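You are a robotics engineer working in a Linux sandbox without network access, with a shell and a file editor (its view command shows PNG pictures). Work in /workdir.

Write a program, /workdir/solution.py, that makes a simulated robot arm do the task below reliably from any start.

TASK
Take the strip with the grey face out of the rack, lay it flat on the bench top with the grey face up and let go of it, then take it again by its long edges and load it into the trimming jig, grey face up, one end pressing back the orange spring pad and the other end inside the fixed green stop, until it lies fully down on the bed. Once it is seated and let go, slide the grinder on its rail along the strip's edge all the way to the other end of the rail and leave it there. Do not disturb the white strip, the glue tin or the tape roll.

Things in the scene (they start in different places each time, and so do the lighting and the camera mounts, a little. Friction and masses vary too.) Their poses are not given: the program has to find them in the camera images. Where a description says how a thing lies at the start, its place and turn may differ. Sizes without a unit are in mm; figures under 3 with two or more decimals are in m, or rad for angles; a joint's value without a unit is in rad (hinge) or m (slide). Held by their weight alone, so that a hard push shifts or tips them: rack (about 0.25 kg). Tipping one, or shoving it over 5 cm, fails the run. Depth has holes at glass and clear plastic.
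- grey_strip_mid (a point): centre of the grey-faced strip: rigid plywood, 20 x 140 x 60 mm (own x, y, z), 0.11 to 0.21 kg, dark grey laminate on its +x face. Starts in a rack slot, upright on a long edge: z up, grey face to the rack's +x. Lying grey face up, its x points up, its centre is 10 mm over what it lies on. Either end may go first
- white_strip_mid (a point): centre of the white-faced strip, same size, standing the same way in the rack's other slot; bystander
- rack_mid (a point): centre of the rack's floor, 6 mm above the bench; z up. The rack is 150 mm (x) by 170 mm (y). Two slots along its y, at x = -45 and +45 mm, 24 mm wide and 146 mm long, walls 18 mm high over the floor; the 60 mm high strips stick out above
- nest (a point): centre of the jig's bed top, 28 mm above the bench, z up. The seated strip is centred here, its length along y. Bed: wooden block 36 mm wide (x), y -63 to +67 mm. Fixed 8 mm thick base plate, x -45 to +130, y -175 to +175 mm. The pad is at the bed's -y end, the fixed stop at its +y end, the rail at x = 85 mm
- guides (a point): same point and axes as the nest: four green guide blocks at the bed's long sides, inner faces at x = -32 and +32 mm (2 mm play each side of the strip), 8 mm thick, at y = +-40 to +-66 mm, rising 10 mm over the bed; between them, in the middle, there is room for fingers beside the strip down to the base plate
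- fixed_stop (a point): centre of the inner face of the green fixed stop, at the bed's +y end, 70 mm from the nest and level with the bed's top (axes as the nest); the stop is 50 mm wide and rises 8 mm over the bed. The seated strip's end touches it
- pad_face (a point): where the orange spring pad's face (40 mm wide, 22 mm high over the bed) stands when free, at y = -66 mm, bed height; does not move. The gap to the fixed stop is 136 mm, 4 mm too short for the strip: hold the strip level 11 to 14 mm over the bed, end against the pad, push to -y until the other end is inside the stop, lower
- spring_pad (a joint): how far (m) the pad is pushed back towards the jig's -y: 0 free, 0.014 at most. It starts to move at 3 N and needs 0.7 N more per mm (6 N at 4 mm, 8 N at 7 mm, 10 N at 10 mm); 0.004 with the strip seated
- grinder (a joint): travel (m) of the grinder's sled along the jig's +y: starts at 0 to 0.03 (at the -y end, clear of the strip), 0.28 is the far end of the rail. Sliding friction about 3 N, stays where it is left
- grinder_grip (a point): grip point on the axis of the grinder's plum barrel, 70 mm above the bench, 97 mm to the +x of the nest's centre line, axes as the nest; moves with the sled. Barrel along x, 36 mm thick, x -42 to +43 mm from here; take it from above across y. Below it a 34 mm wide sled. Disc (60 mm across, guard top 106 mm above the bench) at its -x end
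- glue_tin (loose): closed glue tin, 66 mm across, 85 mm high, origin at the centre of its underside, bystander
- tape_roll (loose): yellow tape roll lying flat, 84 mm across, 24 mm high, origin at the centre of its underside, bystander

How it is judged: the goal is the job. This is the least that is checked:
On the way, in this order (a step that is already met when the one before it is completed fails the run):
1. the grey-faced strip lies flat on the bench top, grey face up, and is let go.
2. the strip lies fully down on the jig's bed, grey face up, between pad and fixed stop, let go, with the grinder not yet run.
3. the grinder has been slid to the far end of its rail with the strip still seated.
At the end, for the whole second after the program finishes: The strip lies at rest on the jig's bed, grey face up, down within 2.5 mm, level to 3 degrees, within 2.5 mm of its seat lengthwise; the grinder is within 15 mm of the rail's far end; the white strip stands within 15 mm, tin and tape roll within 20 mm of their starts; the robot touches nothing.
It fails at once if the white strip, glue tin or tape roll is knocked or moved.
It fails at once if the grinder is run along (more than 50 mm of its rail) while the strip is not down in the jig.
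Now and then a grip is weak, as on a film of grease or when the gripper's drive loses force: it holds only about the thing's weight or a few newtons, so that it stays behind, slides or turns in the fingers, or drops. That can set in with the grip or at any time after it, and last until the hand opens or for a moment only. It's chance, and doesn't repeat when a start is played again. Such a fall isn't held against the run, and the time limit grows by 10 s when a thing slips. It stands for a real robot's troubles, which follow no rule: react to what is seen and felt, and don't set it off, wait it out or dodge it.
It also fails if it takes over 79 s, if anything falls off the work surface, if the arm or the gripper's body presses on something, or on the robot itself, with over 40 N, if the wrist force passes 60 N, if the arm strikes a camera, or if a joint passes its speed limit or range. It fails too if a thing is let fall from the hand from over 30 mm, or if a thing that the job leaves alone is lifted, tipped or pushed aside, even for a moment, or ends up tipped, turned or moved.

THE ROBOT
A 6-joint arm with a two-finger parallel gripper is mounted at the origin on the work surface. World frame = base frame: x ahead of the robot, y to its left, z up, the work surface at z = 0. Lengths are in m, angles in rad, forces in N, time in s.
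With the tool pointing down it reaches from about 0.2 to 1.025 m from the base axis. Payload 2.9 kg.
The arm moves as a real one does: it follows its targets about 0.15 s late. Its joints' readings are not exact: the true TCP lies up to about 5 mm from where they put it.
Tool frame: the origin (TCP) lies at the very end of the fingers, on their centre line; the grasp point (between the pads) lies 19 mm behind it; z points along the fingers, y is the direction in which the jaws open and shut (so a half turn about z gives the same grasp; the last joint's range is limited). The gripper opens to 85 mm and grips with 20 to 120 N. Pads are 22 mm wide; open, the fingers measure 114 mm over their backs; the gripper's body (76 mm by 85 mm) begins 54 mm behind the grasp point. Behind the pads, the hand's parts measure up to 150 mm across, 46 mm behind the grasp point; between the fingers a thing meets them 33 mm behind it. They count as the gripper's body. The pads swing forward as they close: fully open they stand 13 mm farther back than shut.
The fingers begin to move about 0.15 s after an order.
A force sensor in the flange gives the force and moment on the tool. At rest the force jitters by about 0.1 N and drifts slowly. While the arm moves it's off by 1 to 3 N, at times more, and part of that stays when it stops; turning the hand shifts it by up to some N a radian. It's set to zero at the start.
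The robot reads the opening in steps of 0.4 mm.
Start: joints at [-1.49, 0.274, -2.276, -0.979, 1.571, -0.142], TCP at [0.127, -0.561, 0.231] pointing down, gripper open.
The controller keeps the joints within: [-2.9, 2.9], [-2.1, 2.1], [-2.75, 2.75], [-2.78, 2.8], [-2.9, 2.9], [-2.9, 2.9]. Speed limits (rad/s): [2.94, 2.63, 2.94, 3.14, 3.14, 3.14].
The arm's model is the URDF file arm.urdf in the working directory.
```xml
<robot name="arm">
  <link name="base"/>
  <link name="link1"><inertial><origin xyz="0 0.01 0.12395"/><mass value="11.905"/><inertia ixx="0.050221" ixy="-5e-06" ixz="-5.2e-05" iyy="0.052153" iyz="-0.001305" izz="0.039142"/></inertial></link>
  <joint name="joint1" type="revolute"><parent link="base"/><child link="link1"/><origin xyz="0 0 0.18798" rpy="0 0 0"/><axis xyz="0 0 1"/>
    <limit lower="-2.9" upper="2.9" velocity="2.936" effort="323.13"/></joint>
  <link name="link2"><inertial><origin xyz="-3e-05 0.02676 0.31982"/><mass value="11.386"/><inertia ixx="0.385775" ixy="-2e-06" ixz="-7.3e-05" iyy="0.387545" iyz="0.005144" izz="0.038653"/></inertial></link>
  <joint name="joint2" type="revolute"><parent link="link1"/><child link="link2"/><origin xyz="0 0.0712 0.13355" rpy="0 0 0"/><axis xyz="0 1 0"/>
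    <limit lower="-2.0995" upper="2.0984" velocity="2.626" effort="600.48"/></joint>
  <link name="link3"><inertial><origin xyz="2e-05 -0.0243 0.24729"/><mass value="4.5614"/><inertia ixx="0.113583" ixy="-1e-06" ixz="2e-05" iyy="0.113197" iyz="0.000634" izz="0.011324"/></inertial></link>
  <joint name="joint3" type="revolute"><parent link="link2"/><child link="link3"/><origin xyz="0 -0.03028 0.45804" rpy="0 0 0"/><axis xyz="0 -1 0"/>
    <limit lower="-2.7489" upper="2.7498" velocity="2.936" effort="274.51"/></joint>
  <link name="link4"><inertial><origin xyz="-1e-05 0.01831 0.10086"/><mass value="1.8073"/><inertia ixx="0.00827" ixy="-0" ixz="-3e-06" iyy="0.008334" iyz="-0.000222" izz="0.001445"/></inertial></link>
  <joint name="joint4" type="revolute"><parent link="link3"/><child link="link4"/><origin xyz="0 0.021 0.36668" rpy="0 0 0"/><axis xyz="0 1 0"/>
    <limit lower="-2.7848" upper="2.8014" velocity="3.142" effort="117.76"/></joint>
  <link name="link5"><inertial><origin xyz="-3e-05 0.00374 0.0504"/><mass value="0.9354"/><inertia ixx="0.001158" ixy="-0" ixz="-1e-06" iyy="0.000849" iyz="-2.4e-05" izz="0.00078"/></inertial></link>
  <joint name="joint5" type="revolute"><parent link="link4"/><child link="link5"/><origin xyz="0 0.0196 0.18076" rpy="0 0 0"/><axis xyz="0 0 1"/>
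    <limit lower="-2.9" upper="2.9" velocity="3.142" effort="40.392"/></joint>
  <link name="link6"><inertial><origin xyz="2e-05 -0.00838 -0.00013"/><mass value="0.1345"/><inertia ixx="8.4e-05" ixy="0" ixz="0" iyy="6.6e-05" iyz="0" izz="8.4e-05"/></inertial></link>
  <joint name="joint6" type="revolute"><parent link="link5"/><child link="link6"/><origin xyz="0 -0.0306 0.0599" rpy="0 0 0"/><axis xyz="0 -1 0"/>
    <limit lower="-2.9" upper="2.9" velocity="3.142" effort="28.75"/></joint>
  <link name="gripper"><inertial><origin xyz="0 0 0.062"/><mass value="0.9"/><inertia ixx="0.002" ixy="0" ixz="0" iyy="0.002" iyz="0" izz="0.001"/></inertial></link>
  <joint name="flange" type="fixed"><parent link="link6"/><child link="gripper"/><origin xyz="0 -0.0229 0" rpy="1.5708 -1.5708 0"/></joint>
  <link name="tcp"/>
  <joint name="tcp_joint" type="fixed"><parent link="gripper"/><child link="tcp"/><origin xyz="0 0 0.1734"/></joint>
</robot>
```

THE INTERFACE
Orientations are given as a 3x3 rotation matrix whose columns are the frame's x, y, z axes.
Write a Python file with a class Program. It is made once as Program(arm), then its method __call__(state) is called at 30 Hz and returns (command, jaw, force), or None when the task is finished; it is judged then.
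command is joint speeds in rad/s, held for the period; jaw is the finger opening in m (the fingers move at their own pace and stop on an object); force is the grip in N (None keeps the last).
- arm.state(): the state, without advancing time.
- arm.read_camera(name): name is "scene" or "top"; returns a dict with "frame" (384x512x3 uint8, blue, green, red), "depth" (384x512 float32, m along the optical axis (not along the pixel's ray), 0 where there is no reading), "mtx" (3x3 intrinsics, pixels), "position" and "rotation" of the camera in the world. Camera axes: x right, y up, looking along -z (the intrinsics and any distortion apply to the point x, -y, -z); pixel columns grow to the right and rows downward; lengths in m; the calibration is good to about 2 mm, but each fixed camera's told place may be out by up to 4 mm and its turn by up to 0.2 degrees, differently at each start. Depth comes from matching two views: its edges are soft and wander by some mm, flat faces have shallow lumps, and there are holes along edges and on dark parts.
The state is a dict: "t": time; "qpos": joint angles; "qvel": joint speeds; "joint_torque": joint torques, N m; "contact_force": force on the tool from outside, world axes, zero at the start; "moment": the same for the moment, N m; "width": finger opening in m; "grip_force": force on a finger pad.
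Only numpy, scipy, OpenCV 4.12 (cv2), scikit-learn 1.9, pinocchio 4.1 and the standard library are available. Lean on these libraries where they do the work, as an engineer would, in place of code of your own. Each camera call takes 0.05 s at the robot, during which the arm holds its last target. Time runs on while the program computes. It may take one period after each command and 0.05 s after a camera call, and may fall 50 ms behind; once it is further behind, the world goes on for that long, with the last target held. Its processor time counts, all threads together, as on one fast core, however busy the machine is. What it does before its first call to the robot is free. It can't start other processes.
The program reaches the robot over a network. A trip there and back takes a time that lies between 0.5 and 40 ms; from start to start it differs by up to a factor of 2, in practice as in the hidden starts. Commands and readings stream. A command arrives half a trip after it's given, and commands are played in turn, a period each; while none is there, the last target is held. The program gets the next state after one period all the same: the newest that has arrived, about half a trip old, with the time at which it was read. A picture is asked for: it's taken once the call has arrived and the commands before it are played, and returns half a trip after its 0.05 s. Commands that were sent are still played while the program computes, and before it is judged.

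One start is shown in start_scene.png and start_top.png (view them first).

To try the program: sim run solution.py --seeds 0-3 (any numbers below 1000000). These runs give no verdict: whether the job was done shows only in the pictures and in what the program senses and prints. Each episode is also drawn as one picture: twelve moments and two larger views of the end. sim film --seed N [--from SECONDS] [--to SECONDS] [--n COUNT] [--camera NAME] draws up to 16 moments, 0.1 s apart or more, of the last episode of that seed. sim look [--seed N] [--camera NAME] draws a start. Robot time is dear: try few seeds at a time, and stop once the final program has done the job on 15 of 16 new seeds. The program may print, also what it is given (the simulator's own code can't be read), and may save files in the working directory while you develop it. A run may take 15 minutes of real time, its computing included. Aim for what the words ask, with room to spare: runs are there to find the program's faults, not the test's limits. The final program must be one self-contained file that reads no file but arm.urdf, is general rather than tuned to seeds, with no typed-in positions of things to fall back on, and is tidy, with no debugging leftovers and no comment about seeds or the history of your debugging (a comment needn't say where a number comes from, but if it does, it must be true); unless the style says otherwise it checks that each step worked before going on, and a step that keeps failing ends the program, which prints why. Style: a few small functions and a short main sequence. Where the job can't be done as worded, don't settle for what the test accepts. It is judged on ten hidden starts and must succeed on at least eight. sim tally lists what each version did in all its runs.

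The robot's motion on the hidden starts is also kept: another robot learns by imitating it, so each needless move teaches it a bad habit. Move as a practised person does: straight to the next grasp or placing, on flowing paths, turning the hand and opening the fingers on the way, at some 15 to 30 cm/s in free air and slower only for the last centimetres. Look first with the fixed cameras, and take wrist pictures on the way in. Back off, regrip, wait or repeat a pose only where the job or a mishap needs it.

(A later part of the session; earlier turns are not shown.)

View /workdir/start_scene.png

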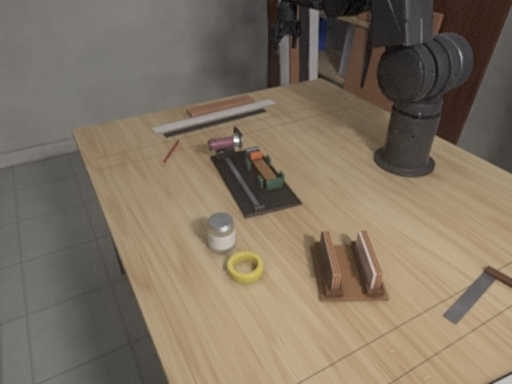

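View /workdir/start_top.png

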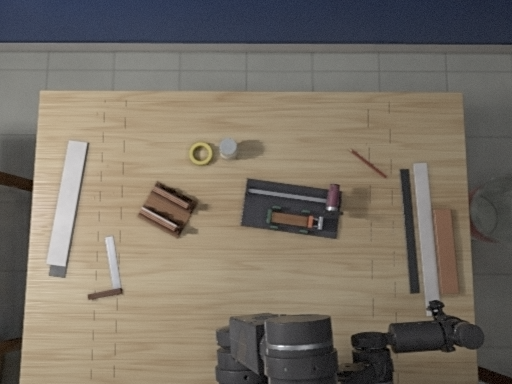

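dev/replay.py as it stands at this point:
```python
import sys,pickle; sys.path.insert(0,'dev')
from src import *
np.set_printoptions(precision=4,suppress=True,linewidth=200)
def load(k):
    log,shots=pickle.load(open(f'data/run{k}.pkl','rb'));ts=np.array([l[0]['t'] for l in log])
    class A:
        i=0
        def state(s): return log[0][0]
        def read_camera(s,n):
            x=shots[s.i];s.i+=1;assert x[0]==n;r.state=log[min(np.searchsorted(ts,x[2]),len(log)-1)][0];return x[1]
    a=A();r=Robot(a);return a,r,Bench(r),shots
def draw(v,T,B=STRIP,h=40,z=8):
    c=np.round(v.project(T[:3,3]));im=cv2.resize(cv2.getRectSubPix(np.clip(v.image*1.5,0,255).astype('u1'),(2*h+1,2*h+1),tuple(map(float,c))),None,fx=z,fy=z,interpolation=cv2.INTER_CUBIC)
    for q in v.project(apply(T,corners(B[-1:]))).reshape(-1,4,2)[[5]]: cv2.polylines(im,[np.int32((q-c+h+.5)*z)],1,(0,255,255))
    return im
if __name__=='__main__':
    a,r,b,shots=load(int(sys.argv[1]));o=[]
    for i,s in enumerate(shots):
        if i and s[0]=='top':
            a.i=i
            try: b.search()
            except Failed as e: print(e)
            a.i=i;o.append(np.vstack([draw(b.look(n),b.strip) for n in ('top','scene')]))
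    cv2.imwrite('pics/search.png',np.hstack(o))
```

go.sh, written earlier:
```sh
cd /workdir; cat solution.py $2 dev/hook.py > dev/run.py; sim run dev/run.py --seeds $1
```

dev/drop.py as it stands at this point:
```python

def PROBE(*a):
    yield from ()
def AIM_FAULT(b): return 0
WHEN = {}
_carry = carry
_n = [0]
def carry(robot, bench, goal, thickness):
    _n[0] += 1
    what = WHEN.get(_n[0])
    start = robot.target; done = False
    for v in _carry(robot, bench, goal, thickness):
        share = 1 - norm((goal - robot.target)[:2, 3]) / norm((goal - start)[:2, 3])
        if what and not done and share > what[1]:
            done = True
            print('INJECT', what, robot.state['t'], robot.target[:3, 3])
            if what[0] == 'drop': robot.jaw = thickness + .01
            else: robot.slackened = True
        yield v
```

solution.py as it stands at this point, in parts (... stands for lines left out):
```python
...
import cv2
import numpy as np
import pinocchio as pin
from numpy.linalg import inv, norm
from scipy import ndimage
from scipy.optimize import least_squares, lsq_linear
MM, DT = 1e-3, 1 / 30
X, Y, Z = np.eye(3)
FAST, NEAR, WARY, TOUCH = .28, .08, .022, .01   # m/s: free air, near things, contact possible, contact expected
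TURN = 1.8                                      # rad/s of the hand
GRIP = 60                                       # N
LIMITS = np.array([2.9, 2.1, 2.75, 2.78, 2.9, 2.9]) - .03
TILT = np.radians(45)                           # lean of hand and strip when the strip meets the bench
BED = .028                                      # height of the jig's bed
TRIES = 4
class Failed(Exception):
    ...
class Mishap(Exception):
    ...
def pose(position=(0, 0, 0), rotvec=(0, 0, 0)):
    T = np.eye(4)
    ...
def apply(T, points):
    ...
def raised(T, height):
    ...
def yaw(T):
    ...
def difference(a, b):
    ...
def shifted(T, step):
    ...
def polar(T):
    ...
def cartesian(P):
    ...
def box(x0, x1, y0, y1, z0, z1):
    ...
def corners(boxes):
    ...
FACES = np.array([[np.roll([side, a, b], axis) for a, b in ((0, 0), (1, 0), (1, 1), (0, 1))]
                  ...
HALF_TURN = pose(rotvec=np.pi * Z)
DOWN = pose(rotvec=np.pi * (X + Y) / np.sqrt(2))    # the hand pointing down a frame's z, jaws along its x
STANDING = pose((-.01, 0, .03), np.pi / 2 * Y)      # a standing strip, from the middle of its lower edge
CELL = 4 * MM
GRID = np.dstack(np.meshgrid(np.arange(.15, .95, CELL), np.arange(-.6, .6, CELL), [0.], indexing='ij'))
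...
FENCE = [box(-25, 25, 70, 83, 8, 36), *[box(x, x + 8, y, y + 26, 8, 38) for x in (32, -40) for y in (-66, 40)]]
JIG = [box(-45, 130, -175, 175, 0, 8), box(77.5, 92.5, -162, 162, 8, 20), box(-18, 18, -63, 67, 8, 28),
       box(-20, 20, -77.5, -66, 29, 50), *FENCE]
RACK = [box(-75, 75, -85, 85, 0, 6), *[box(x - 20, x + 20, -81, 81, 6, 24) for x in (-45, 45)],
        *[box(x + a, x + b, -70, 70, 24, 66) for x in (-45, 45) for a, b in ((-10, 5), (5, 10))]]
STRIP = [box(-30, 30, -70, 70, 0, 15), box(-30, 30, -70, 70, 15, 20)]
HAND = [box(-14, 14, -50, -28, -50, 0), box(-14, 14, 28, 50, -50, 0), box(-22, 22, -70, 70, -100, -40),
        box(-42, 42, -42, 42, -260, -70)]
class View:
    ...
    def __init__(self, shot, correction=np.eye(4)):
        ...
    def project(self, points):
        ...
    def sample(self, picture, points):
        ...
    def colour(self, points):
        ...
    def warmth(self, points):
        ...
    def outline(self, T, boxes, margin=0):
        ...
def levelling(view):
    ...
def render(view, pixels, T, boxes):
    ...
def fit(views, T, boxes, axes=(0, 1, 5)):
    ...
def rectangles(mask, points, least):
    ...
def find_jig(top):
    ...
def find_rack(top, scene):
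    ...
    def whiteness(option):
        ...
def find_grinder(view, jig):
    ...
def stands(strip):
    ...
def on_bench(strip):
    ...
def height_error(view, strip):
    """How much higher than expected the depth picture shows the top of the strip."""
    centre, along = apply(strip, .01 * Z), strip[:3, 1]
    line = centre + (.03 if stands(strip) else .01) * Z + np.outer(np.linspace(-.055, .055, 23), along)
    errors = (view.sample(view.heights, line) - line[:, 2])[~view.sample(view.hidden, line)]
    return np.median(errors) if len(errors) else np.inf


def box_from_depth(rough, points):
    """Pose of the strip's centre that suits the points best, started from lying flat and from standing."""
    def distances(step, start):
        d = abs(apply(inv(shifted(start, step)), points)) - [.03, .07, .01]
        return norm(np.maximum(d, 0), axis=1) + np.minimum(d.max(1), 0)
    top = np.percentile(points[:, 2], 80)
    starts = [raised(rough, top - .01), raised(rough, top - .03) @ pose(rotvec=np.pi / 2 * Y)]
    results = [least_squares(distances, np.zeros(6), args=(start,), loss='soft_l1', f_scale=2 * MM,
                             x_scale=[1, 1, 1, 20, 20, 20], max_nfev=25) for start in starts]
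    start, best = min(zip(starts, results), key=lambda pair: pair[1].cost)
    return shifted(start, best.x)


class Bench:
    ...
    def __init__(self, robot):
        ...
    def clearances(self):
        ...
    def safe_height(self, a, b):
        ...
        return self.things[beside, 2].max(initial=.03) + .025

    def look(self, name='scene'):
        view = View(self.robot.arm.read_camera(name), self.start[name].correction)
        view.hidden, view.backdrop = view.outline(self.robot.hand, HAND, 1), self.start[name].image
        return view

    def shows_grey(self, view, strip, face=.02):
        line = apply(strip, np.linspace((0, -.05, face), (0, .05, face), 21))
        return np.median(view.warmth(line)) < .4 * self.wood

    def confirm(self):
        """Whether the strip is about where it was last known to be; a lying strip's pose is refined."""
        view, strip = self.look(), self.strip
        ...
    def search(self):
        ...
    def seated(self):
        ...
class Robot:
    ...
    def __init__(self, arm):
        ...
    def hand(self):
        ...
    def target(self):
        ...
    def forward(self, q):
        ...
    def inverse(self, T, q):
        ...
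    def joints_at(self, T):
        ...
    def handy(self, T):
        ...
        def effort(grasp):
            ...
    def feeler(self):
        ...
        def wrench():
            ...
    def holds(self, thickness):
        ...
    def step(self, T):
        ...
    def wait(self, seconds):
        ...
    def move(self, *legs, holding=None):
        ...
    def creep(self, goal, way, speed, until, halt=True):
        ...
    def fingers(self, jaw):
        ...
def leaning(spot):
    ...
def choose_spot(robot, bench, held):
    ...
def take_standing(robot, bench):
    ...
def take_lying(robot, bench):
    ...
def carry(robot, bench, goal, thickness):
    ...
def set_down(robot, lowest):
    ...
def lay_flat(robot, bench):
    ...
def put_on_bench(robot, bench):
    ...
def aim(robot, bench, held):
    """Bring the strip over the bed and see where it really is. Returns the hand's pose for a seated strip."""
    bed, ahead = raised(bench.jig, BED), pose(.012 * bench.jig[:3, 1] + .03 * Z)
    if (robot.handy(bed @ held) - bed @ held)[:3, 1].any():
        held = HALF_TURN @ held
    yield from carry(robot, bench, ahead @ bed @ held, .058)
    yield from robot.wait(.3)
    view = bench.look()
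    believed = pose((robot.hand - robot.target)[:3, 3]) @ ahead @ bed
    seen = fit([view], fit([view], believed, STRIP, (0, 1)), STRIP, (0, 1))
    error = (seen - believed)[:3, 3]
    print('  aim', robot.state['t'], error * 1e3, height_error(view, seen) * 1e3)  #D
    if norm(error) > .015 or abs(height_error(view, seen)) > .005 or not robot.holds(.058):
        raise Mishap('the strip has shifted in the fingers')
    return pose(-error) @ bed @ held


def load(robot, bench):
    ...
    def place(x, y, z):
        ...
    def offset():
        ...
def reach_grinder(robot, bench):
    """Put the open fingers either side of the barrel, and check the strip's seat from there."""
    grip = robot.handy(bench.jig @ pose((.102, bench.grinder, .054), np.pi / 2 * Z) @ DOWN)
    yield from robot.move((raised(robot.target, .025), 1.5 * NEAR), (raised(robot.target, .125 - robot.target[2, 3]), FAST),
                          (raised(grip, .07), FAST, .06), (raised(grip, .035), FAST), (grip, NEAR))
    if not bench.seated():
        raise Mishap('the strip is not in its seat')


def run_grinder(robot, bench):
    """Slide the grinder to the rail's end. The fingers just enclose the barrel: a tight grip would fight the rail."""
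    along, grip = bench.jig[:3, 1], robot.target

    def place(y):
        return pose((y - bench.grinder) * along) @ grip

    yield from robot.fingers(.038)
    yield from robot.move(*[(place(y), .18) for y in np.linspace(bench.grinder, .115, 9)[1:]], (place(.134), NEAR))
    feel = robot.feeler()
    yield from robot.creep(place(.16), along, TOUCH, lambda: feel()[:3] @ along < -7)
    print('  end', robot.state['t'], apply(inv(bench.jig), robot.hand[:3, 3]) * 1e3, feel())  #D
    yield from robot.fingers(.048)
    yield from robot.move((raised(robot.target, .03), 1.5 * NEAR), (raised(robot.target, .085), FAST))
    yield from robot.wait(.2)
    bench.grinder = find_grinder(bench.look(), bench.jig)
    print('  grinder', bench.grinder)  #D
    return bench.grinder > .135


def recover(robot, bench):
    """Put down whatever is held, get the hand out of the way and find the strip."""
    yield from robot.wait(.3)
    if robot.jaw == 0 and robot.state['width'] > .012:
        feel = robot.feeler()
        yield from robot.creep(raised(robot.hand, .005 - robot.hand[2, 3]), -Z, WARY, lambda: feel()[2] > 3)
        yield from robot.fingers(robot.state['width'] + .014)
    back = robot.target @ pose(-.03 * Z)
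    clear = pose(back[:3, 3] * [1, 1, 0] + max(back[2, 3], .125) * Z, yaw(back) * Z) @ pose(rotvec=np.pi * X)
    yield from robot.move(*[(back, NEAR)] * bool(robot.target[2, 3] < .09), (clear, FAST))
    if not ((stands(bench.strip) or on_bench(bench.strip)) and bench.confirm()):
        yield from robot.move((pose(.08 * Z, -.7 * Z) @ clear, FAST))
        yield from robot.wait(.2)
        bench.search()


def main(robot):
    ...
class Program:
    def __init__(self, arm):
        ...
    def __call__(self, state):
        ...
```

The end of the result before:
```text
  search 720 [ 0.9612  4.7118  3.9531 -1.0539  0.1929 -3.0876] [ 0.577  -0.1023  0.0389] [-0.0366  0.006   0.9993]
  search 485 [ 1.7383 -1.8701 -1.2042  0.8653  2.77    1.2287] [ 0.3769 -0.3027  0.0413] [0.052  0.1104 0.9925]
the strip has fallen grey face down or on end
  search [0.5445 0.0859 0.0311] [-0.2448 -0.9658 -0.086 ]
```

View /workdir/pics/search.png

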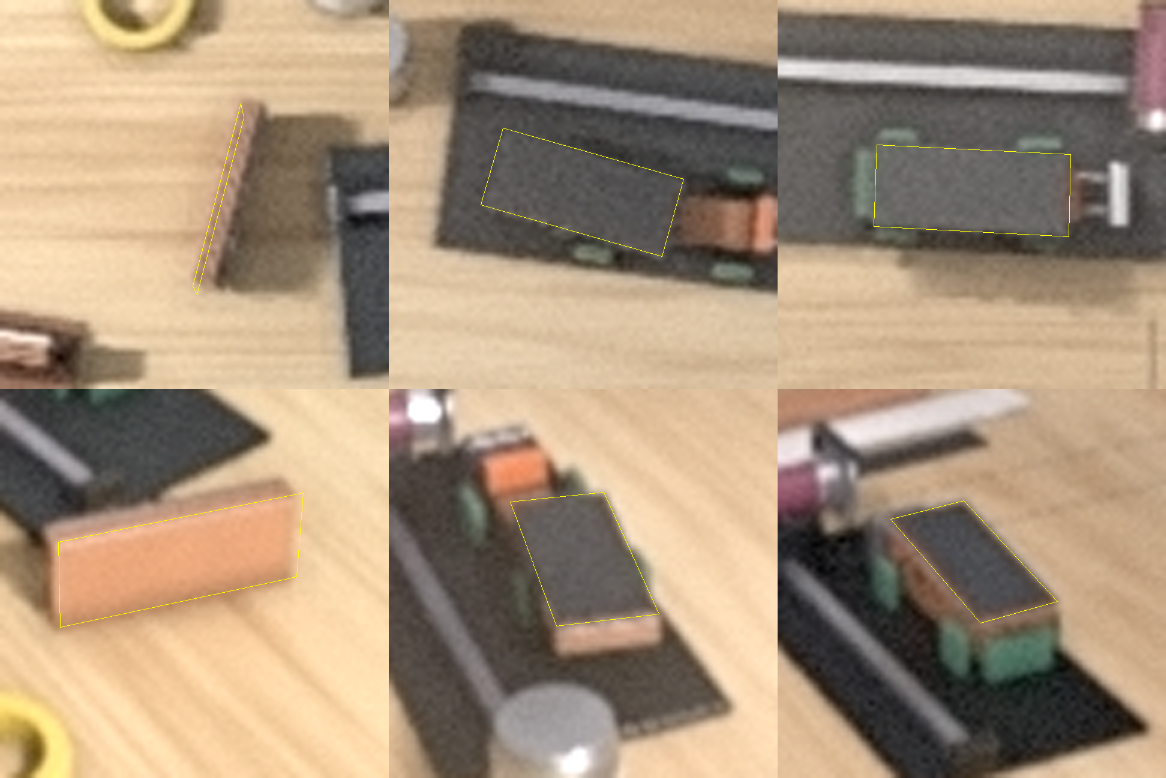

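```bash
cd /workdir && python - <<'E'
s=open('dev/src.py').read()
a=s.index("def box_from_depth"); b=s.index("    results = [least_squares")
s=s[:a]+'''def box_from_depth(rough, points, eye):
    """Pose of the strip's centre that puts the points on its near faces, started from lying and from standing."""
    def distances(step, start):
        local, half = inv(shifted(start, step)), [.03, .07, .01]
        p = apply(local, points) * np.sign(apply(local, eye))
        return norm(np.maximum(abs(p) - half, 0), axis=1) - np.minimum((p - half).max(1), 0)
    top = np.percentile(points[:, 2], 80)
    starts = [raised(rough, top - .01), raised(rough, top - .03) @ pose(rotvec=np.pi / 2 * Y)]
'''+s[b:]
open('dev/src.py','w').write(s)
E
for k in 14 24 28; do python dev/replay.py $k; cp pics/search.png pics/s$k.png; done; python dev/replay.py 30; python - <<'E'
import cv2,numpy as np
cv2.imwrite('/workdir/pics/search.png',cv2.resize(np.hstack([cv2.imread(f'/workdir/pics/{n}.png') for n in ('search','s14','s24')]),None,fx=.6,fy=.6))
E
```

View /workdir/pics/search.png

```text
  search 720 [ 1.5615  6.4818  4.9032 -1.6705  3.9527 -3.4032] [ 0.577  -0.1023  0.0389] [-0.0366  0.006   0.9993]
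  search 485 [ 2.1982 -1.3946 -0.3488  0.344   6.2807  1.0124] [ 0.3769 -0.3027  0.0413] [0.0518 0.1105 0.9925]
the strip has fallen grey face down or on end
  search [0.5392 0.0674 0.0283] [-0.2404 -0.9698 -0.042 ]
```

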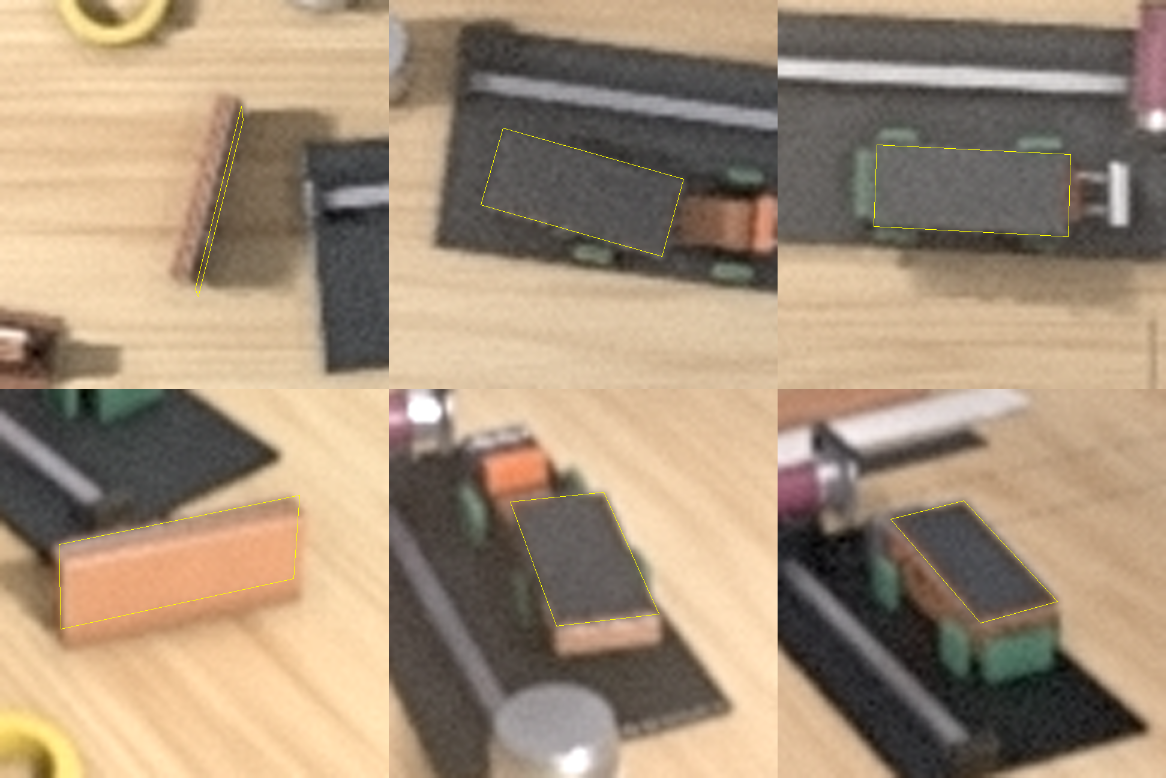

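```bash
cd /workdir && sed -i 's/    _n\[0\] += 1/    _n[0] += thickness > .03/; s/what = WHEN.get(_n\[0\])/what = WHEN.get(_n[0]) if thickness > .03 else None/' dev/drop.py && (cat dev/drop.py; echo "WHEN.update({1:('slack',.5),3:('drop',.75)})") > dev/f1.py; bash dev/go.sh 21 dev/f1.py
```

```text
seed 21: ran (58.34 s, 0.46 s of it while the program computed)
  peaks (forces smoothed over 0.04 s; joint_speed as a share of its limit): {'wrist_N': 20.21, 'joint_speed': 0.65}
  printed:
    log 31
      closed 5.6833 0.019007999999999997 [-1.2703  0.6704  1.2458  0.1076  0.2127  0.0842]
      spot [0.374 0.264] -54.78240703180722
      touch 9.2833 [0.5032 0.3282 1.933 ]
      confirm [ 2.8314 -4.4266  0.      0.      0.      0.8031] -0.00023514635860919994
      closed 12.4417 0.058212 [ 1.1662  0.6069  1.8782  2.2162 -4.5991 -0.0876]
    INJECT ('slack', 0.5) 13.875 [0.4663 0.0466 0.094 ]
      aim 15.4417 [ 0.9907 -1.4066  0.    ] -2.729795261922047 True
    The strip has shifted in the fingers.
      confirm [ 0.8028 -1.2318  0.      0.     -0.     -0.2521] 0.00015983499586582142
      closed 24.1667 0.058212 [ 0.5703  0.6096  1.2409  1.5408 -3.0365  1.8317]
    INJECT ('drop', 0.75) 26.0 [ 0.4692 -0.0673  0.094 ]
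    26.2 s: the strip slipped out of the fingers
      confirm [-10.704   -4.3197   0.       0.      -0.      -0.7421] -0.02086146203102544
      search 913 [ 0.5854  3.9659  0.8401 -3.423   6.1448 -1.2465] [ 0.466  -0.0234  0.0181] [-0.0653  0.2371  0.9693]
      closed 34.9917 0.05860799999999999 [ 0.5012 -0.2294  0.5636 -1.1567 -1.6536 -0.0878]
      confirm [ 0.9347  0.2909  0.      0.     -0.     -0.1184] -0.0013551856204867332
      closed 43.2583 0.058212 [ 1.2427 -0.4779  1.5992 -1.7367 -3.8132  1.1709]
      aim 45.6917 [ 2.0327 -1.992   0.    ] -5.31397873052658 False
      pressed 47.2833 [ 0.1047 -0.8519 14.0777] [-0.     -0.1747 14.2379] [ 0.641   7.0087  1.8158  1.2825 -0.073   0.0489]
      lowered 49.3167 0.0 [-0.1589 -1.3715  0.8799] [-4.5954  9.2923 13.6683] [ 1.5997  1.0907 -0.071 ]
      x at z=13,10,7,4: [ 0.1915 -0.6091 -0.2707 -0.2544]
      seated [-1.3607  0.4919] -0.0013935822546482096 [-0.0795  3.0477  0.001  -0.1067 -0.     -0.    ]
      end 55.575 [102.6535 142.906   54.9024] [-0.463  -8.7453 -1.4973 -1.587  -0.1096  0.0491]
      grinder 0.1405000000000003
    Done.
seed 21 drawn, picture: /workdir/pics/film_44_21.png
1 run
```

```bash
cd /workdir && python - <<'E'
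s=open('dev/src.py').read()
def r(a,b):
    global s
    assert s.count(a)==1,a
    s=s.replace(a,b)
r("abs(rise) < .007","abs(rise) < .009")
r("LOOKS_LOWER = 1.6","RAIL_END = .14                                  # the grinder's y on the jig at the far end of its rail\nLOOKS_LOWER = 1.6")
r("""    yield from robot.move(*[(place(y), .18) for y in np.linspace(bench.grinder, .112, 9)[1:]], (place(.13), NEAR))
""","""    straight = [(place(y), .18) for y in np.linspace(bench.grinder, RAIL_END - .028, 9)[1:]]
    yield from robot.move(*straight, (place(RAIL_END - .01), NEAR))
""")
r("bench.grinder > .135","bench.grinder > RAIL_END - .005")
r("""    yield from robot.move((raised(robot.target, .025), 1.5 * NEAR), (raised(robot.target, .125 - robot.target[2, 3]), FAST),
                          (raised(grip, .07), FAST, .06), (raised(grip, .035), FAST), (grip, NEAR))
""","""    start = robot.target
    yield from robot.move((raised(start, .025), 1.5 * NEAR), (raised(start, .125 - start[2, 3]), FAST),
                          (raised(grip, .07), FAST, .06), (raised(grip, .035), FAST), (grip, NEAR))
""")
r("""    yield from robot.move(*[(back, NEAR)] * bool(robot.target[2, 3] < .09), (clear, FAST))
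""","""    withdraw = [(back, NEAR)] if robot.target[2, 3] < .09 else []
    yield from robot.move(*withdraw, (clear, FAST))
""")
r('''    """Slide the grinder to the rail's end. The fingers just enclose the barrel: a tight grip would fight the rail."""''',
'''    """Slide the grinder to the rail's end and return whether it is seen there.

    The fingers just enclose the barrel: a tight grip would fight the rail.
    """''')
r('''    """Bring the strip over the bed and see where it really is. Returns the hand's pose for a seated strip,
    or None if the strip has shifted in the fingers."""''','''    """Bring the strip over the bed and see where it really is.

    Returns the hand's pose for a seated strip, or None if the strip may have shifted in the fingers.
    """''')
r("The strip has shifted in the fingers.","The strip may have shifted in the fingers: putting it back to take it afresh.")
r("        return pose(-error) @ bed @ held\n","        return pose(-error) @ bed @ held\n    return None\n")
r("def shows_grey(self, view, strip, face=.02):\n        line = apply(strip, np.linspace((0, -.05, face), (0, .05, face), 21))","def shows_grey(self, view, strip, z=.02):\n        line = apply(strip, np.linspace((0, -.05, z), (0, .05, z), 21))")
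open('dev/src.py','w').write(s)
E
grep -v '#D$' dev/src.py > solution.py; awk 'length>120{print FILENAME": "FNR}' solution.py; python -m pyflakes solution.py 2>&1|head; wc -l solution.py; sim run solution.py --seeds 200-203
```

```text
735 solution.py
seed 200: ran (30.22 s, 0.44 s of it while the program computed)
  peaks (forces smoothed over 0.04 s; joint_speed as a share of its limit): {'wrist_N': 16.5, 'joint_speed': 0.56}
  printed:
    Done.
seed 201: ran (28.33 s, 0.41 s of it while the program computed)
  peaks (forces smoothed over 0.04 s; joint_speed as a share of its limit): {'wrist_N': 21.14, 'joint_speed': 0.61}
  printed:
    Done.
seed 202: ran (30.15 s, 0.88 s of it while the program computed)
  peaks (forces smoothed over 0.04 s; joint_speed as a share of its limit): {'wrist_N': 20.27, 'joint_speed': 0.56}
  printed:
    Done.
seed 203: ran (28.75 s, 0.5 s of it while the program computed)
  peaks (forces smoothed over 0.04 s; joint_speed as a share of its limit): {'wrist_N': 21.65, 'joint_speed': 0.76}
  printed:
    Done.
seed 200 drawn, picture: /workdir/pics/film_48_200.png
seed 201 drawn, picture: /workdir/pics/film_48_201.png
seed 202 drawn, picture: /workdir/pics/film_48_202.png
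seed 203 drawn, picture: /workdir/pics/film_48_203.png
4 run
```

View /workdir/pics/film_48_200.png

```bash
cd /workdir && sim tally | tail -6; cat > dev/ends.py <<'E'
import sys,glob,cv2,numpy as np
rows=[]
for s in sys.argv[1:]:
    im=cv2.imread(sorted(glob.glob(f'pics/film_*_{s}.png'))[-1])
    start=cv2.resize(im[50:225,60:300],(480,350))
    top=cv2.resize(im[800:1010,140:430],(483,350),interpolation=cv2.INTER_CUBIC)
    end=im[775:1125,720:1200]
    r=np.hstack([start,end,top]); r=np.clip(r*1.3,0,255).astype('u1'); cv2.putText(r,s,(5,25),0,.8,(0,255,255),2); rows.append(r)
cv2.imwrite('pics/ends.png',np.vstack(rows))
E
python dev/ends.py 200 201 202 203
```

View /workdir/pics/ends.png

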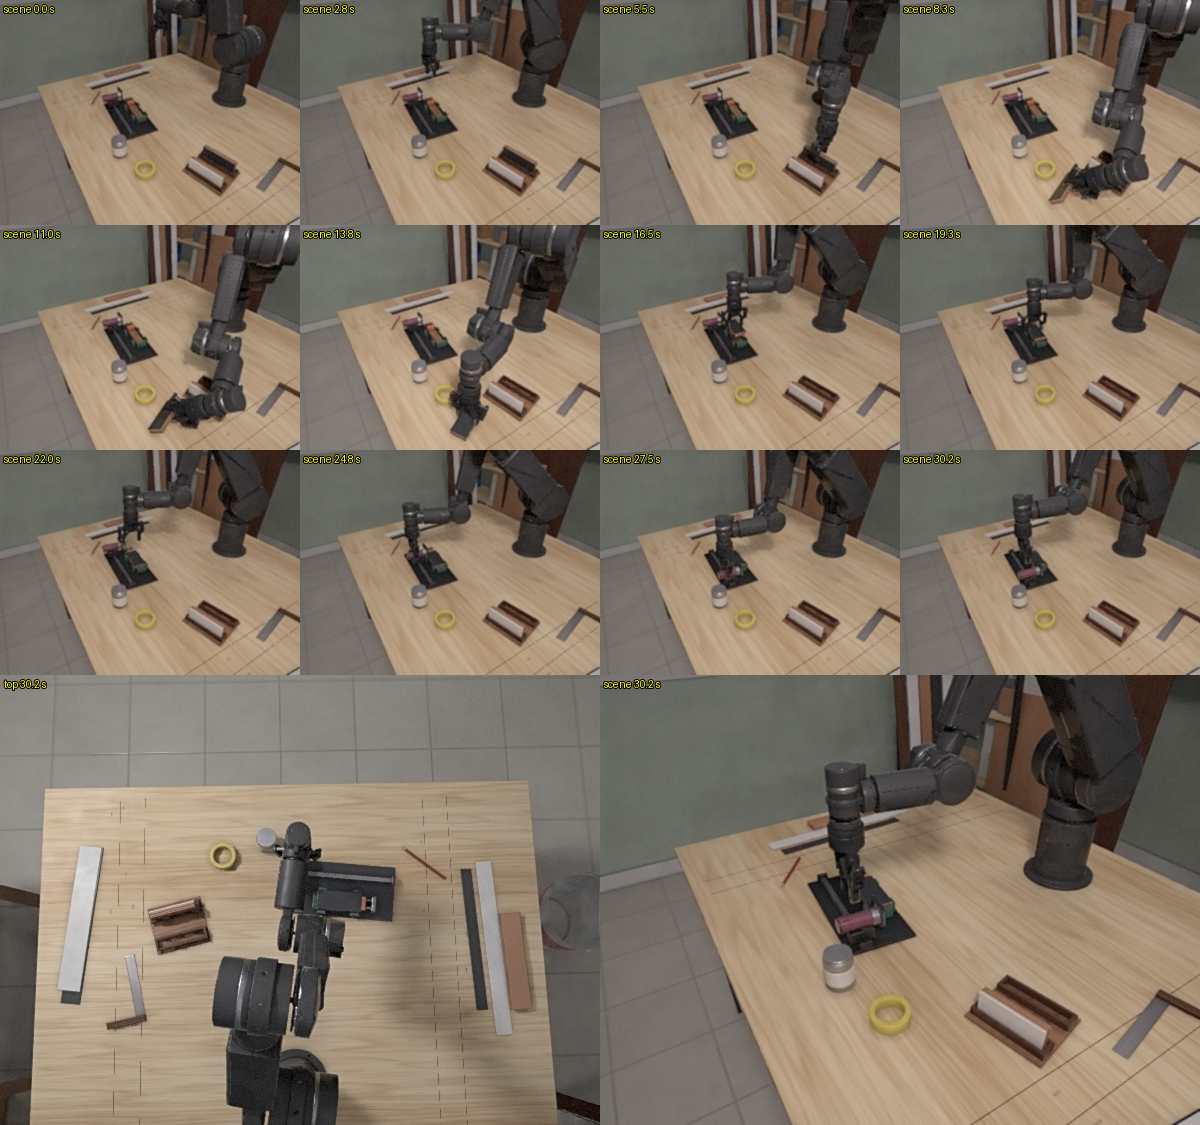

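```text
version 13, dev/run.py: 1 runs, on seeds 16; peak wrist force 24 N, highest fall 0 mm, largest shift of a thing to be left alone 0 mm
version 14, dev/run.py: 1 runs, on seeds 17; peak wrist force 20 N, highest fall 0 mm, largest shift of a thing to be left alone 2 mm
version 15, dev/run.py: 1 runs, on seeds 18; peak wrist force 18 N, highest fall 26 mm, largest shift of a thing to be left alone 2 mm
version 16, dev/run.py: 2 runs, on seeds 19-20; peak wrist force 20 N, highest fall 60 mm, largest shift of a thing to be left alone 1 mm
version 17, dev/run.py: 1 runs, on seeds 21; peak wrist force 20 N, highest fall 33 mm, largest shift of a thing to be left alone 0 mm
version 18, solution.py as it stands: 4 runs, on seeds 200-203; peak wrist force 22 N, highest fall 0 mm, largest shift of a thing to be left alone 1 mm
```

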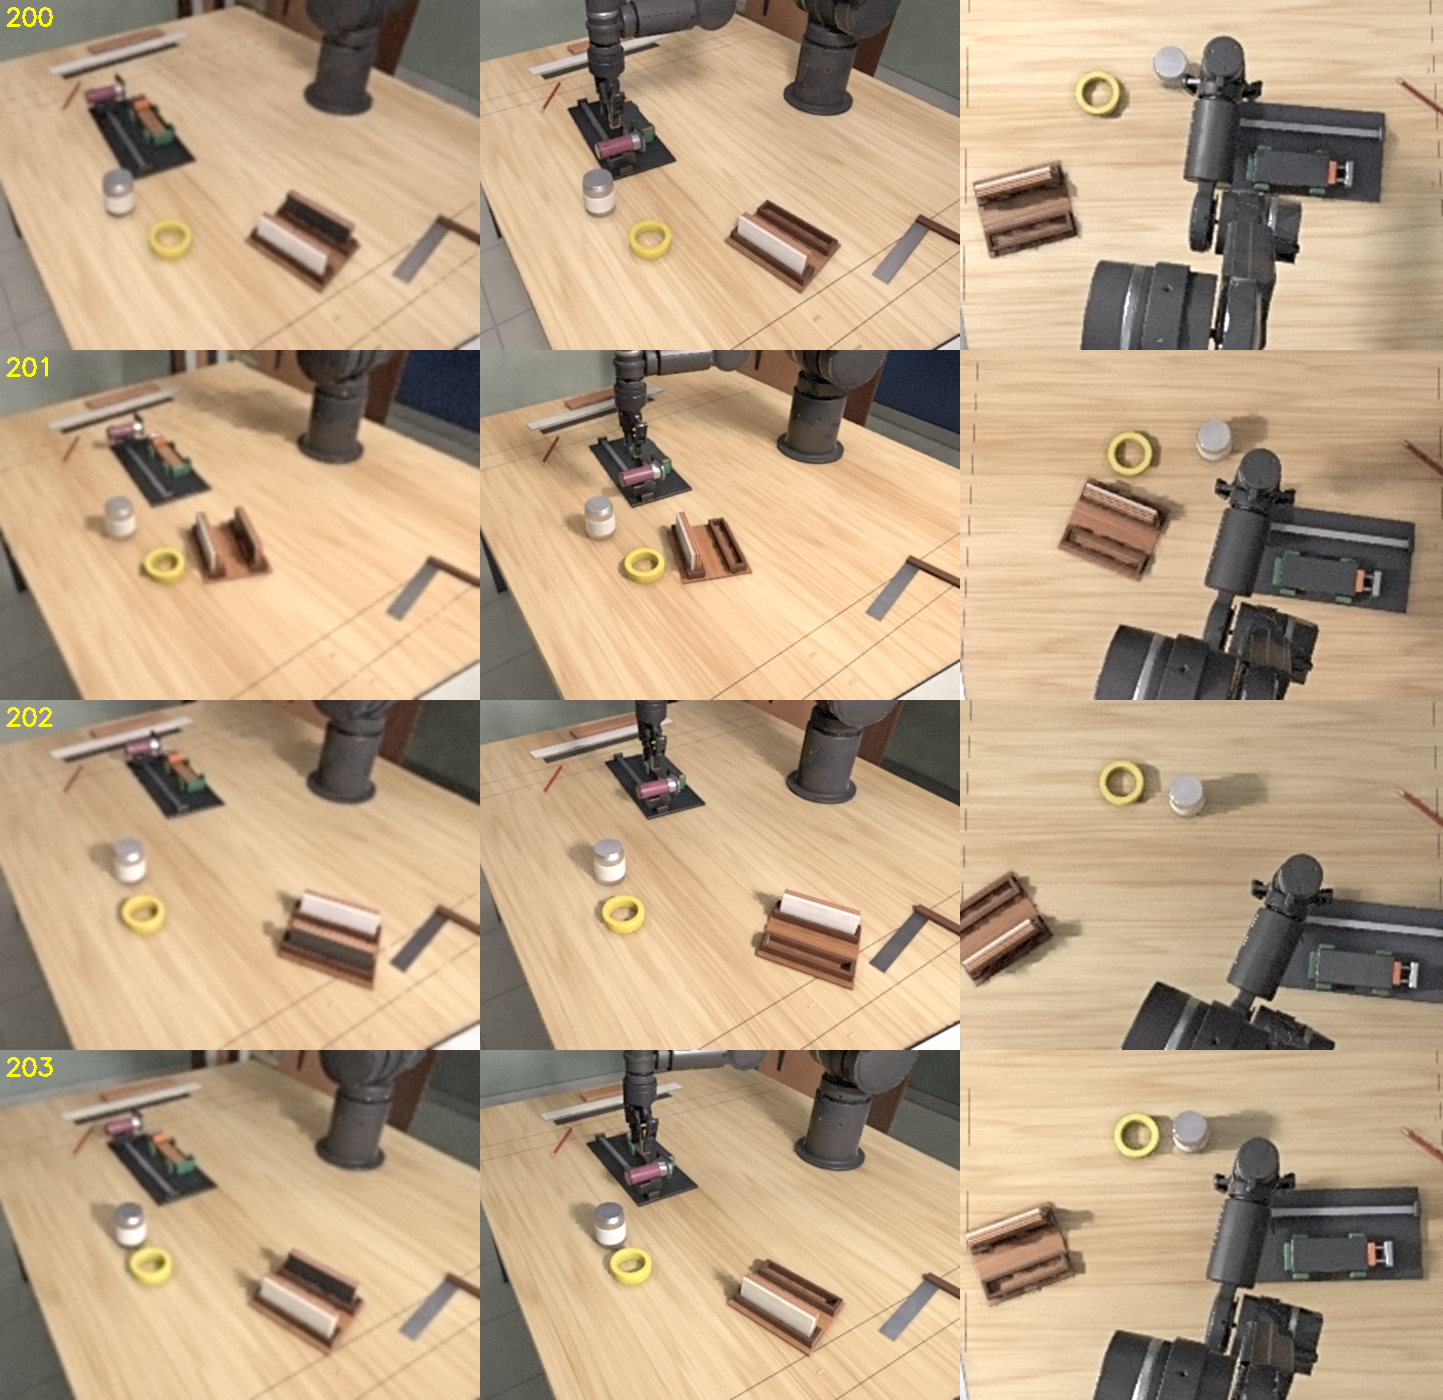

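```bash
cd /workdir && python - <<'E'
import ast,re,collections
s=open('solution.py').read(); t=ast.parse(s)
words=collections.Counter(re.findall(r'[A-Za-z_]\w*',s))
names={n.name for n in ast.walk(t) if isinstance(n,(ast.FunctionDef,ast.ClassDef))}|{n.id for n in ast.walk(t) if isinstance(n,ast.Name) and isinstance(n.ctx,ast.Store)}|{n.attr for n in ast.walk(t) if isinstance(n,ast.Attribute) and isinstance(n.ctx,ast.Store)}
print('used once:',[n for n in names if words[n]<2])
E
grep -n '#\|print' solution.py | grep -v '# ---'; sed -n 480,735p solution.py
```

```text
used once: ['Program', '__call__']
15:FAST, NEAR = .28, .08                           # m/s in free air and close to things
16:SOFT, HARD, TOUCH = .016, .008, .005            # m/s where soft or hard contact may come, and where it is due
17:LAG = .18                                       # s from giving a target to reading the arm there
18:TURN = 1.8                                      # rad/s of the hand
19:GRIP = 60                                       # N
21:TILT = np.radians(45)                           # lean of hand and strip when the strip meets the bench
22:BED = .028                                      # height of the jig's bed
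23:RAIL_END = .14                                  # the grinder's y on the jig at the far end of its rail
24:LOOKS_LOWER = 1.6 * MM                          # bias of a strip's fitted height when it is seen against the jig
88:DOWN = pose(rotvec=np.pi * (X + Y) / np.sqrt(2))    # the hand pointing down a frame's z, jaws along its x
89:STANDING = pose((-.01, 0, .03), np.pi / 2 * Y)      # a standing strip, from the middle of its lower edge
93:# Shapes as boxes. The jig's and the rack's origins are at bench level.
297:                      for name, view, jig in zip(shots, views, jigs)}       # both cameras now agree on the jig
384:        self.slackened = False      # whether the present grip has been felt to give way
540:            yield from robot.move((robot.hand @ pose(-.008 * Z), NEAR))     # the pads swing forward as they close
630:        if force[1] > 5:    # still against the pad, so a guide bears the strip: step away from that side
695:        print('The strip may have shifted in the fingers: putting it back to take it afresh.')
712:            print(f"{robot.state['t']:.1f} s: {mishap}")
720:    print('Done.')
733:            print('Stopped:', reason)
        self.jaw = jaw
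        yield from self.wait(.2)
        widths = [self.state['width']]
        while len(widths) < 3 or (np.ptp(widths[-3:]) > .5 * MM and len(widths) < 45):
            yield from self.wait(DT)
            widths.append(self.state['width'])
        self.slackened = False


# ---------------------------------------------------------------- the job

def leaning(spot):
    """Pose of the strip with a long edge on the bench, ready to lie down on the spot."""
    return spot @ pose(.03 * X, (np.pi / 2 - TILT) * Y) @ pose(-.03 * X)


def choose_spot(robot, bench, held=None):
    """Pose on the free bench with the least travel and turning on the way to the jig.

    The hand leans sideways or a little inwards there: leaning outwards would bring the wrist down on the bench.
    """
    places = GRID[::4, ::4][abs(norm(GRID[::4, ::4], axis=-1) - .64) < .185][:, None]
    headings = np.arctan2(places[..., 1], places[..., 0]) + np.radians([-120, -105, -90, 90, 105, 120])
    ahead = np.dstack([np.cos(headings), np.sin(headings), 0 * headings])
    spare = np.inf
    for x, y, need in ((0, 0, .08), (0, .045, .06), (0, -.045, .06), (-.08, 0, .06), (-.14, 0, .06)):
        cells = (places + x * ahead + y * np.cross(Z, ahead) - GRID[0, 0])[..., :2] / CELL
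        spare = np.minimum(spare, ndimage.map_coordinates(bench.room, np.moveaxis(cells, -1, 0), order=1) - need)
    turning = np.arccos((ahead @ bench.strip[:3, 2]).clip(-1, 1)) + np.arccos(abs(np.cos(headings - yaw(bench.jig))))
    travel = norm(places - bench.strip[:3, 3], axis=-1) + norm(places - bench.jig[:3, 3], axis=-1)
    cost = travel + .1 * turning - 3 * np.minimum(spare, .025)
    for i, j in np.argwhere(spare > 0)[np.argsort(cost[spare > 0])][:200]:
        spot = pose(places[i, 0], headings[i, j] * Z)
        if held is None or (abs(robot.joints_at(leaning(spot) @ held)) < LIMITS - .15).all():
            return spot
    raise Failed('there is no free place on the bench to lay the strip')


def take_standing(robot, bench):
    """Take the standing strip by its faces. Returns the hand's pose relative to the strip."""
    strip = bench.strip
    grasp = robot.handy(strip @ inv(STANDING) @ pose(.035 * Z) @ DOWN)
    yield from robot.move((raised(grasp, .085), FAST, .056), (raised(grasp, .03), FAST), (grasp, NEAR))
    yield from robot.fingers(0)
    if not robot.holds(.02):
        raise Mishap('the fingers missed the standing strip')
    return inv(strip) @ grasp


def take_lying(robot, bench):
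    """Take the lying strip by its long edges. Returns the hand's pose relative to the strip."""
    strip = bench.strip
    grasp = robot.handy(strip @ pose(.002 * Z) @ DOWN)
    above = [(raised(grasp, .05), FAST, .085)] if norm((grasp - robot.target)[:2, 3]) > .015 else []
    if on_bench(strip):
        yield from robot.move(*above, (raised(grasp, .03), FAST, .085), (grasp, NEAR))
    else:
        yield from robot.move(*above, (grasp @ pose(-.022 * Z), NEAR, .08))
        yield from robot.wait(.2)
        if (yield from robot.creep(grasp[:3, 2], .022, HARD, 5)):
            yield from robot.move((robot.hand @ pose(-.008 * Z), NEAR))     # the pads swing forward as they close
    yield from robot.fingers(0)
    if not robot.holds(.058):
        raise Mishap('the fingers missed the lying strip')
    return inv(strip) @ shifted(grasp, difference(grasp, robot.hand) * [1, 1, 1, 0, 0, 0])


def carry(robot, bench, goal, thickness):
    """Lift the strip clear of everything on the way and bring the hand down to the goal."""
    start, height = robot.target, bench.safe_height(robot.target, goal)
    below = .035 if stands(bench.strip) else 0
    lift, drop = (max(height + below - T[2, 3], .03) for T in (start, goal))
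    yield from robot.move((raised(start, .02), 1.5 * NEAR), (raised(start, lift), FAST), (raised(goal, drop), FAST),
                          (raised(goal, .02), FAST), (goal, NEAR), holding=thickness)


def lay_flat(robot, bench):
    """Lean the strip on a long edge, then draw the lower finger away so that it sinks onto its back."""
    held = yield from take_standing(robot, bench)
    spot = choose_spot(robot, bench, held)
    lean = leaning(spot) @ held
    yield from carry(robot, bench, raised(lean, .017), .02)
    yield from robot.wait(.15)
    touched = yield from robot.creep(-Z, .016, SOFT, 3, beyond=.012)
    if not touched or not robot.holds(.02):
        raise Mishap('the strip did not meet the bench')
    bench.strip = spot
    yield from robot.fingers(.032)
    free = pose(-.035 * spot[:3, 0]) @ robot.target
    yield from robot.move((free, NEAR), (pose(.035 * Z - .015 * spot[:3, 0]) @ free, FAST),
                          (raised(robot.handy(spot @ DOWN), .065), FAST, .085))
    if not bench.confirm():
        raise Mishap('the strip is not lying grey face up where it was laid')


def put_back(robot, bench, spot):
    """Put a strip held by its long edges down on the bench, where it comes to lie level."""
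    hand = robot.handy(spot @ DOWN)
    yield from carry(robot, bench, raised(hand, .028), .058)
    yield from robot.wait(.15)
    yield from robot.creep(-Z, .025, HARD, 3, beyond=.012)
    bench.strip = spot
    yield from robot.fingers(.085)
    yield from robot.move((raised(hand, .065), FAST))
    if not bench.confirm():
        raise Mishap('the strip is not lying grey face up where it was put')


def aim(robot, bench, held):
    """Bring the strip over the bed and see where it really is.

    Returns the hand's pose for a seated strip, or None if the strip may have shifted in the fingers.
    """
    bed, ahead = raised(bench.jig, BED), pose(.012 * bench.jig[:3, 1] + .03 * Z)
    if (robot.handy(bed @ held) - bed @ held)[:3, 1].any():
        held = HALF_TURN @ held
    yield from carry(robot, bench, ahead @ bed @ held, .058)
    yield from robot.wait(.25)
    view = bench.look()
    believed = pose((robot.hand - robot.target)[:3, 3] - LOOKS_LOWER * Z) @ ahead @ bed
    seen = fit([view], fit([view], believed, STRIP, (0, 1)), STRIP, (0, 1))
    error, rise = (seen - believed)[:3, 3], height_error(view, raised(seen, LOOKS_LOWER))
    if norm(error) < .018 and abs(rise) < .009 and not robot.slackened:
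        return pose(-error) @ bed @ held
    return None


def load(robot, bench, seat):
    """Press the pad back with one end, lower the strip between the guides and let go.

    The push slopes down a little, since joints that reverse under load stick and pull the hand off its line.
    """
    axes, x, feel = bench.jig[:3, :3], 0, robot.feeler()

    def offset(T):
        return (T - seat)[:3, 3] @ axes

    def before_pad():
        return pose(axes @ [x, .013, .0195]) @ seat, .05

    yield from robot.move(before_pad(), holding=.058)
    for _ in range(3):
        pressed = yield from robot.creep(axes @ [0, -np.cos(.38), -np.sin(.38)], .025, SOFT, 7.3, feel=feel)
        if not pressed or feel()[2] > 7:
            raise Mishap('the strip did not press the spring pad back')
        if not (yield from robot.creep(-Z, offset(robot.target)[2], HARD, 7, beyond=.006, feel=feel)):
            raise Mishap('the strip did not meet the bed')
        force, moment = feel().reshape(2, 3) @ axes
        if offset(robot.hand)[2] < .005:
            break
        if force[1] > 5:    # still against the pad, so a guide bears the strip: step away from that side
            x += 2.3 * MM * np.sign(moment[1] + .18 * force[0])
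        yield from robot.move((raised(robot.target, .02 - offset(robot.target)[2]), .05), before_pad(), holding=.058)
        yield from robot.wait(LAG)
    else:
        raise Mishap('the strip does not pass between the guides')
    bench.strip = raised(bench.jig, BED)
    yield from robot.fingers(.075)


def reach_grinder(robot, bench):
    """Put the open fingers either side of the barrel."""
    grip = robot.handy(bench.jig @ pose((.102, bench.grinder, .054), np.pi / 2 * Z) @ DOWN)
    start = robot.target
    yield from robot.move((raised(start, .025), 1.5 * NEAR), (raised(start, .125 - start[2, 3]), FAST),
                          (raised(grip, .07), FAST, .06), (raised(grip, .035), FAST), (grip, NEAR))


def run_grinder(robot, bench):
    """Slide the grinder to the rail's end and return whether it is seen there.

    The fingers just enclose the barrel: a tight grip would fight the rail.
    """
    along, grip = bench.jig[:3, 1], robot.target

    def place(y):
        return pose((y - bench.grinder) * along) @ grip

    yield from robot.fingers(.038)
    straight = [(place(y), .18) for y in np.linspace(bench.grinder, RAIL_END - .028, 9)[1:]]
    yield from robot.move(*straight, (place(RAIL_END - .01), NEAR))
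    yield from robot.creep(along, .015, SOFT, 7, beyond=.012)
    yield from robot.fingers(.048)
    yield from robot.move((raised(robot.target, .03), 1.5 * NEAR), (raised(robot.target, .085), FAST))
    yield from robot.wait(.2)
    bench.grinder = find_grinder(bench.look(), bench.jig)
    return bench.grinder > RAIL_END - .005


def recover(robot, bench):
    """Let go, get the hand out of the way and find the strip."""
    yield from robot.fingers(min(max(robot.state['width'] + .014, .032), .078))
    back = robot.target @ pose(-.03 * Z)
    clear = pose(back[:3, 3] * [1, 1, 0] + max(back[2, 3], .125) * Z, yaw(back) * Z) @ pose(rotvec=np.pi * X)
    withdraw = [(back, NEAR)] if robot.target[2, 3] < .09 else []
    yield from robot.move(*withdraw, (clear, FAST))
    if not ((stands(bench.strip) or on_bench(bench.strip)) and bench.confirm()):
        yield from robot.move((pose(.08 * Z, -.7 * Z) @ clear, FAST))
        yield from robot.wait(.2)
        bench.search()


def seat_strip(robot, bench):
    """One try, from wherever the strip is. Returns whether it is seated and the hand is at the grinder."""
    if in_seat(bench.strip, bench.jig):
        yield from reach_grinder(robot, bench)
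        return True
    if stands(bench.strip):
        yield from lay_flat(robot, bench)
    elif not on_bench(bench.strip):
        yield from take_lying(robot, bench)
        yield from put_back(robot, bench, choose_spot(robot, bench))
    held = yield from take_lying(robot, bench)
    seat = yield from aim(robot, bench, held)
    if seat is None:
        print('The strip may have shifted in the fingers: putting it back to take it afresh.')
        yield from put_back(robot, bench, bench.strip)
        return False
    yield from load(robot, bench, seat)
    yield from reach_grinder(robot, bench)
    if not bench.seated():
        raise Mishap('the strip is not in its seat')
    return True


def main(robot):
    bench = Bench(robot)
    for _ in range(TRIES):
        try:
            if (yield from seat_strip(robot, bench)):
                break
        except Mishap as mishap:
            print(f"{robot.state['t']:.1f} s: {mishap}")
            yield from recover(robot, bench)
    else:
        raise Failed(f'the strip is not seated after {TRIES} tries')
    if not (yield from run_grinder(robot, bench)):
        yield from reach_grinder(robot, bench)
        if not (yield from run_grinder(robot, bench)):
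            raise Failed('the grinder does not reach the end of its rail')
    print('Done.')


class Program:
    def __init__(self, arm):
        self.robot = Robot(arm)
        self.job = main(self.robot)

    def __call__(self, state):
        self.robot.state = state
        try:
            speeds = next(self.job, None)
        except (Failed, Mishap) as reason:
            print('Stopped:', reason)
            return None
        return None if speeds is None else (speeds, self.robot.jaw, GRIP)
```

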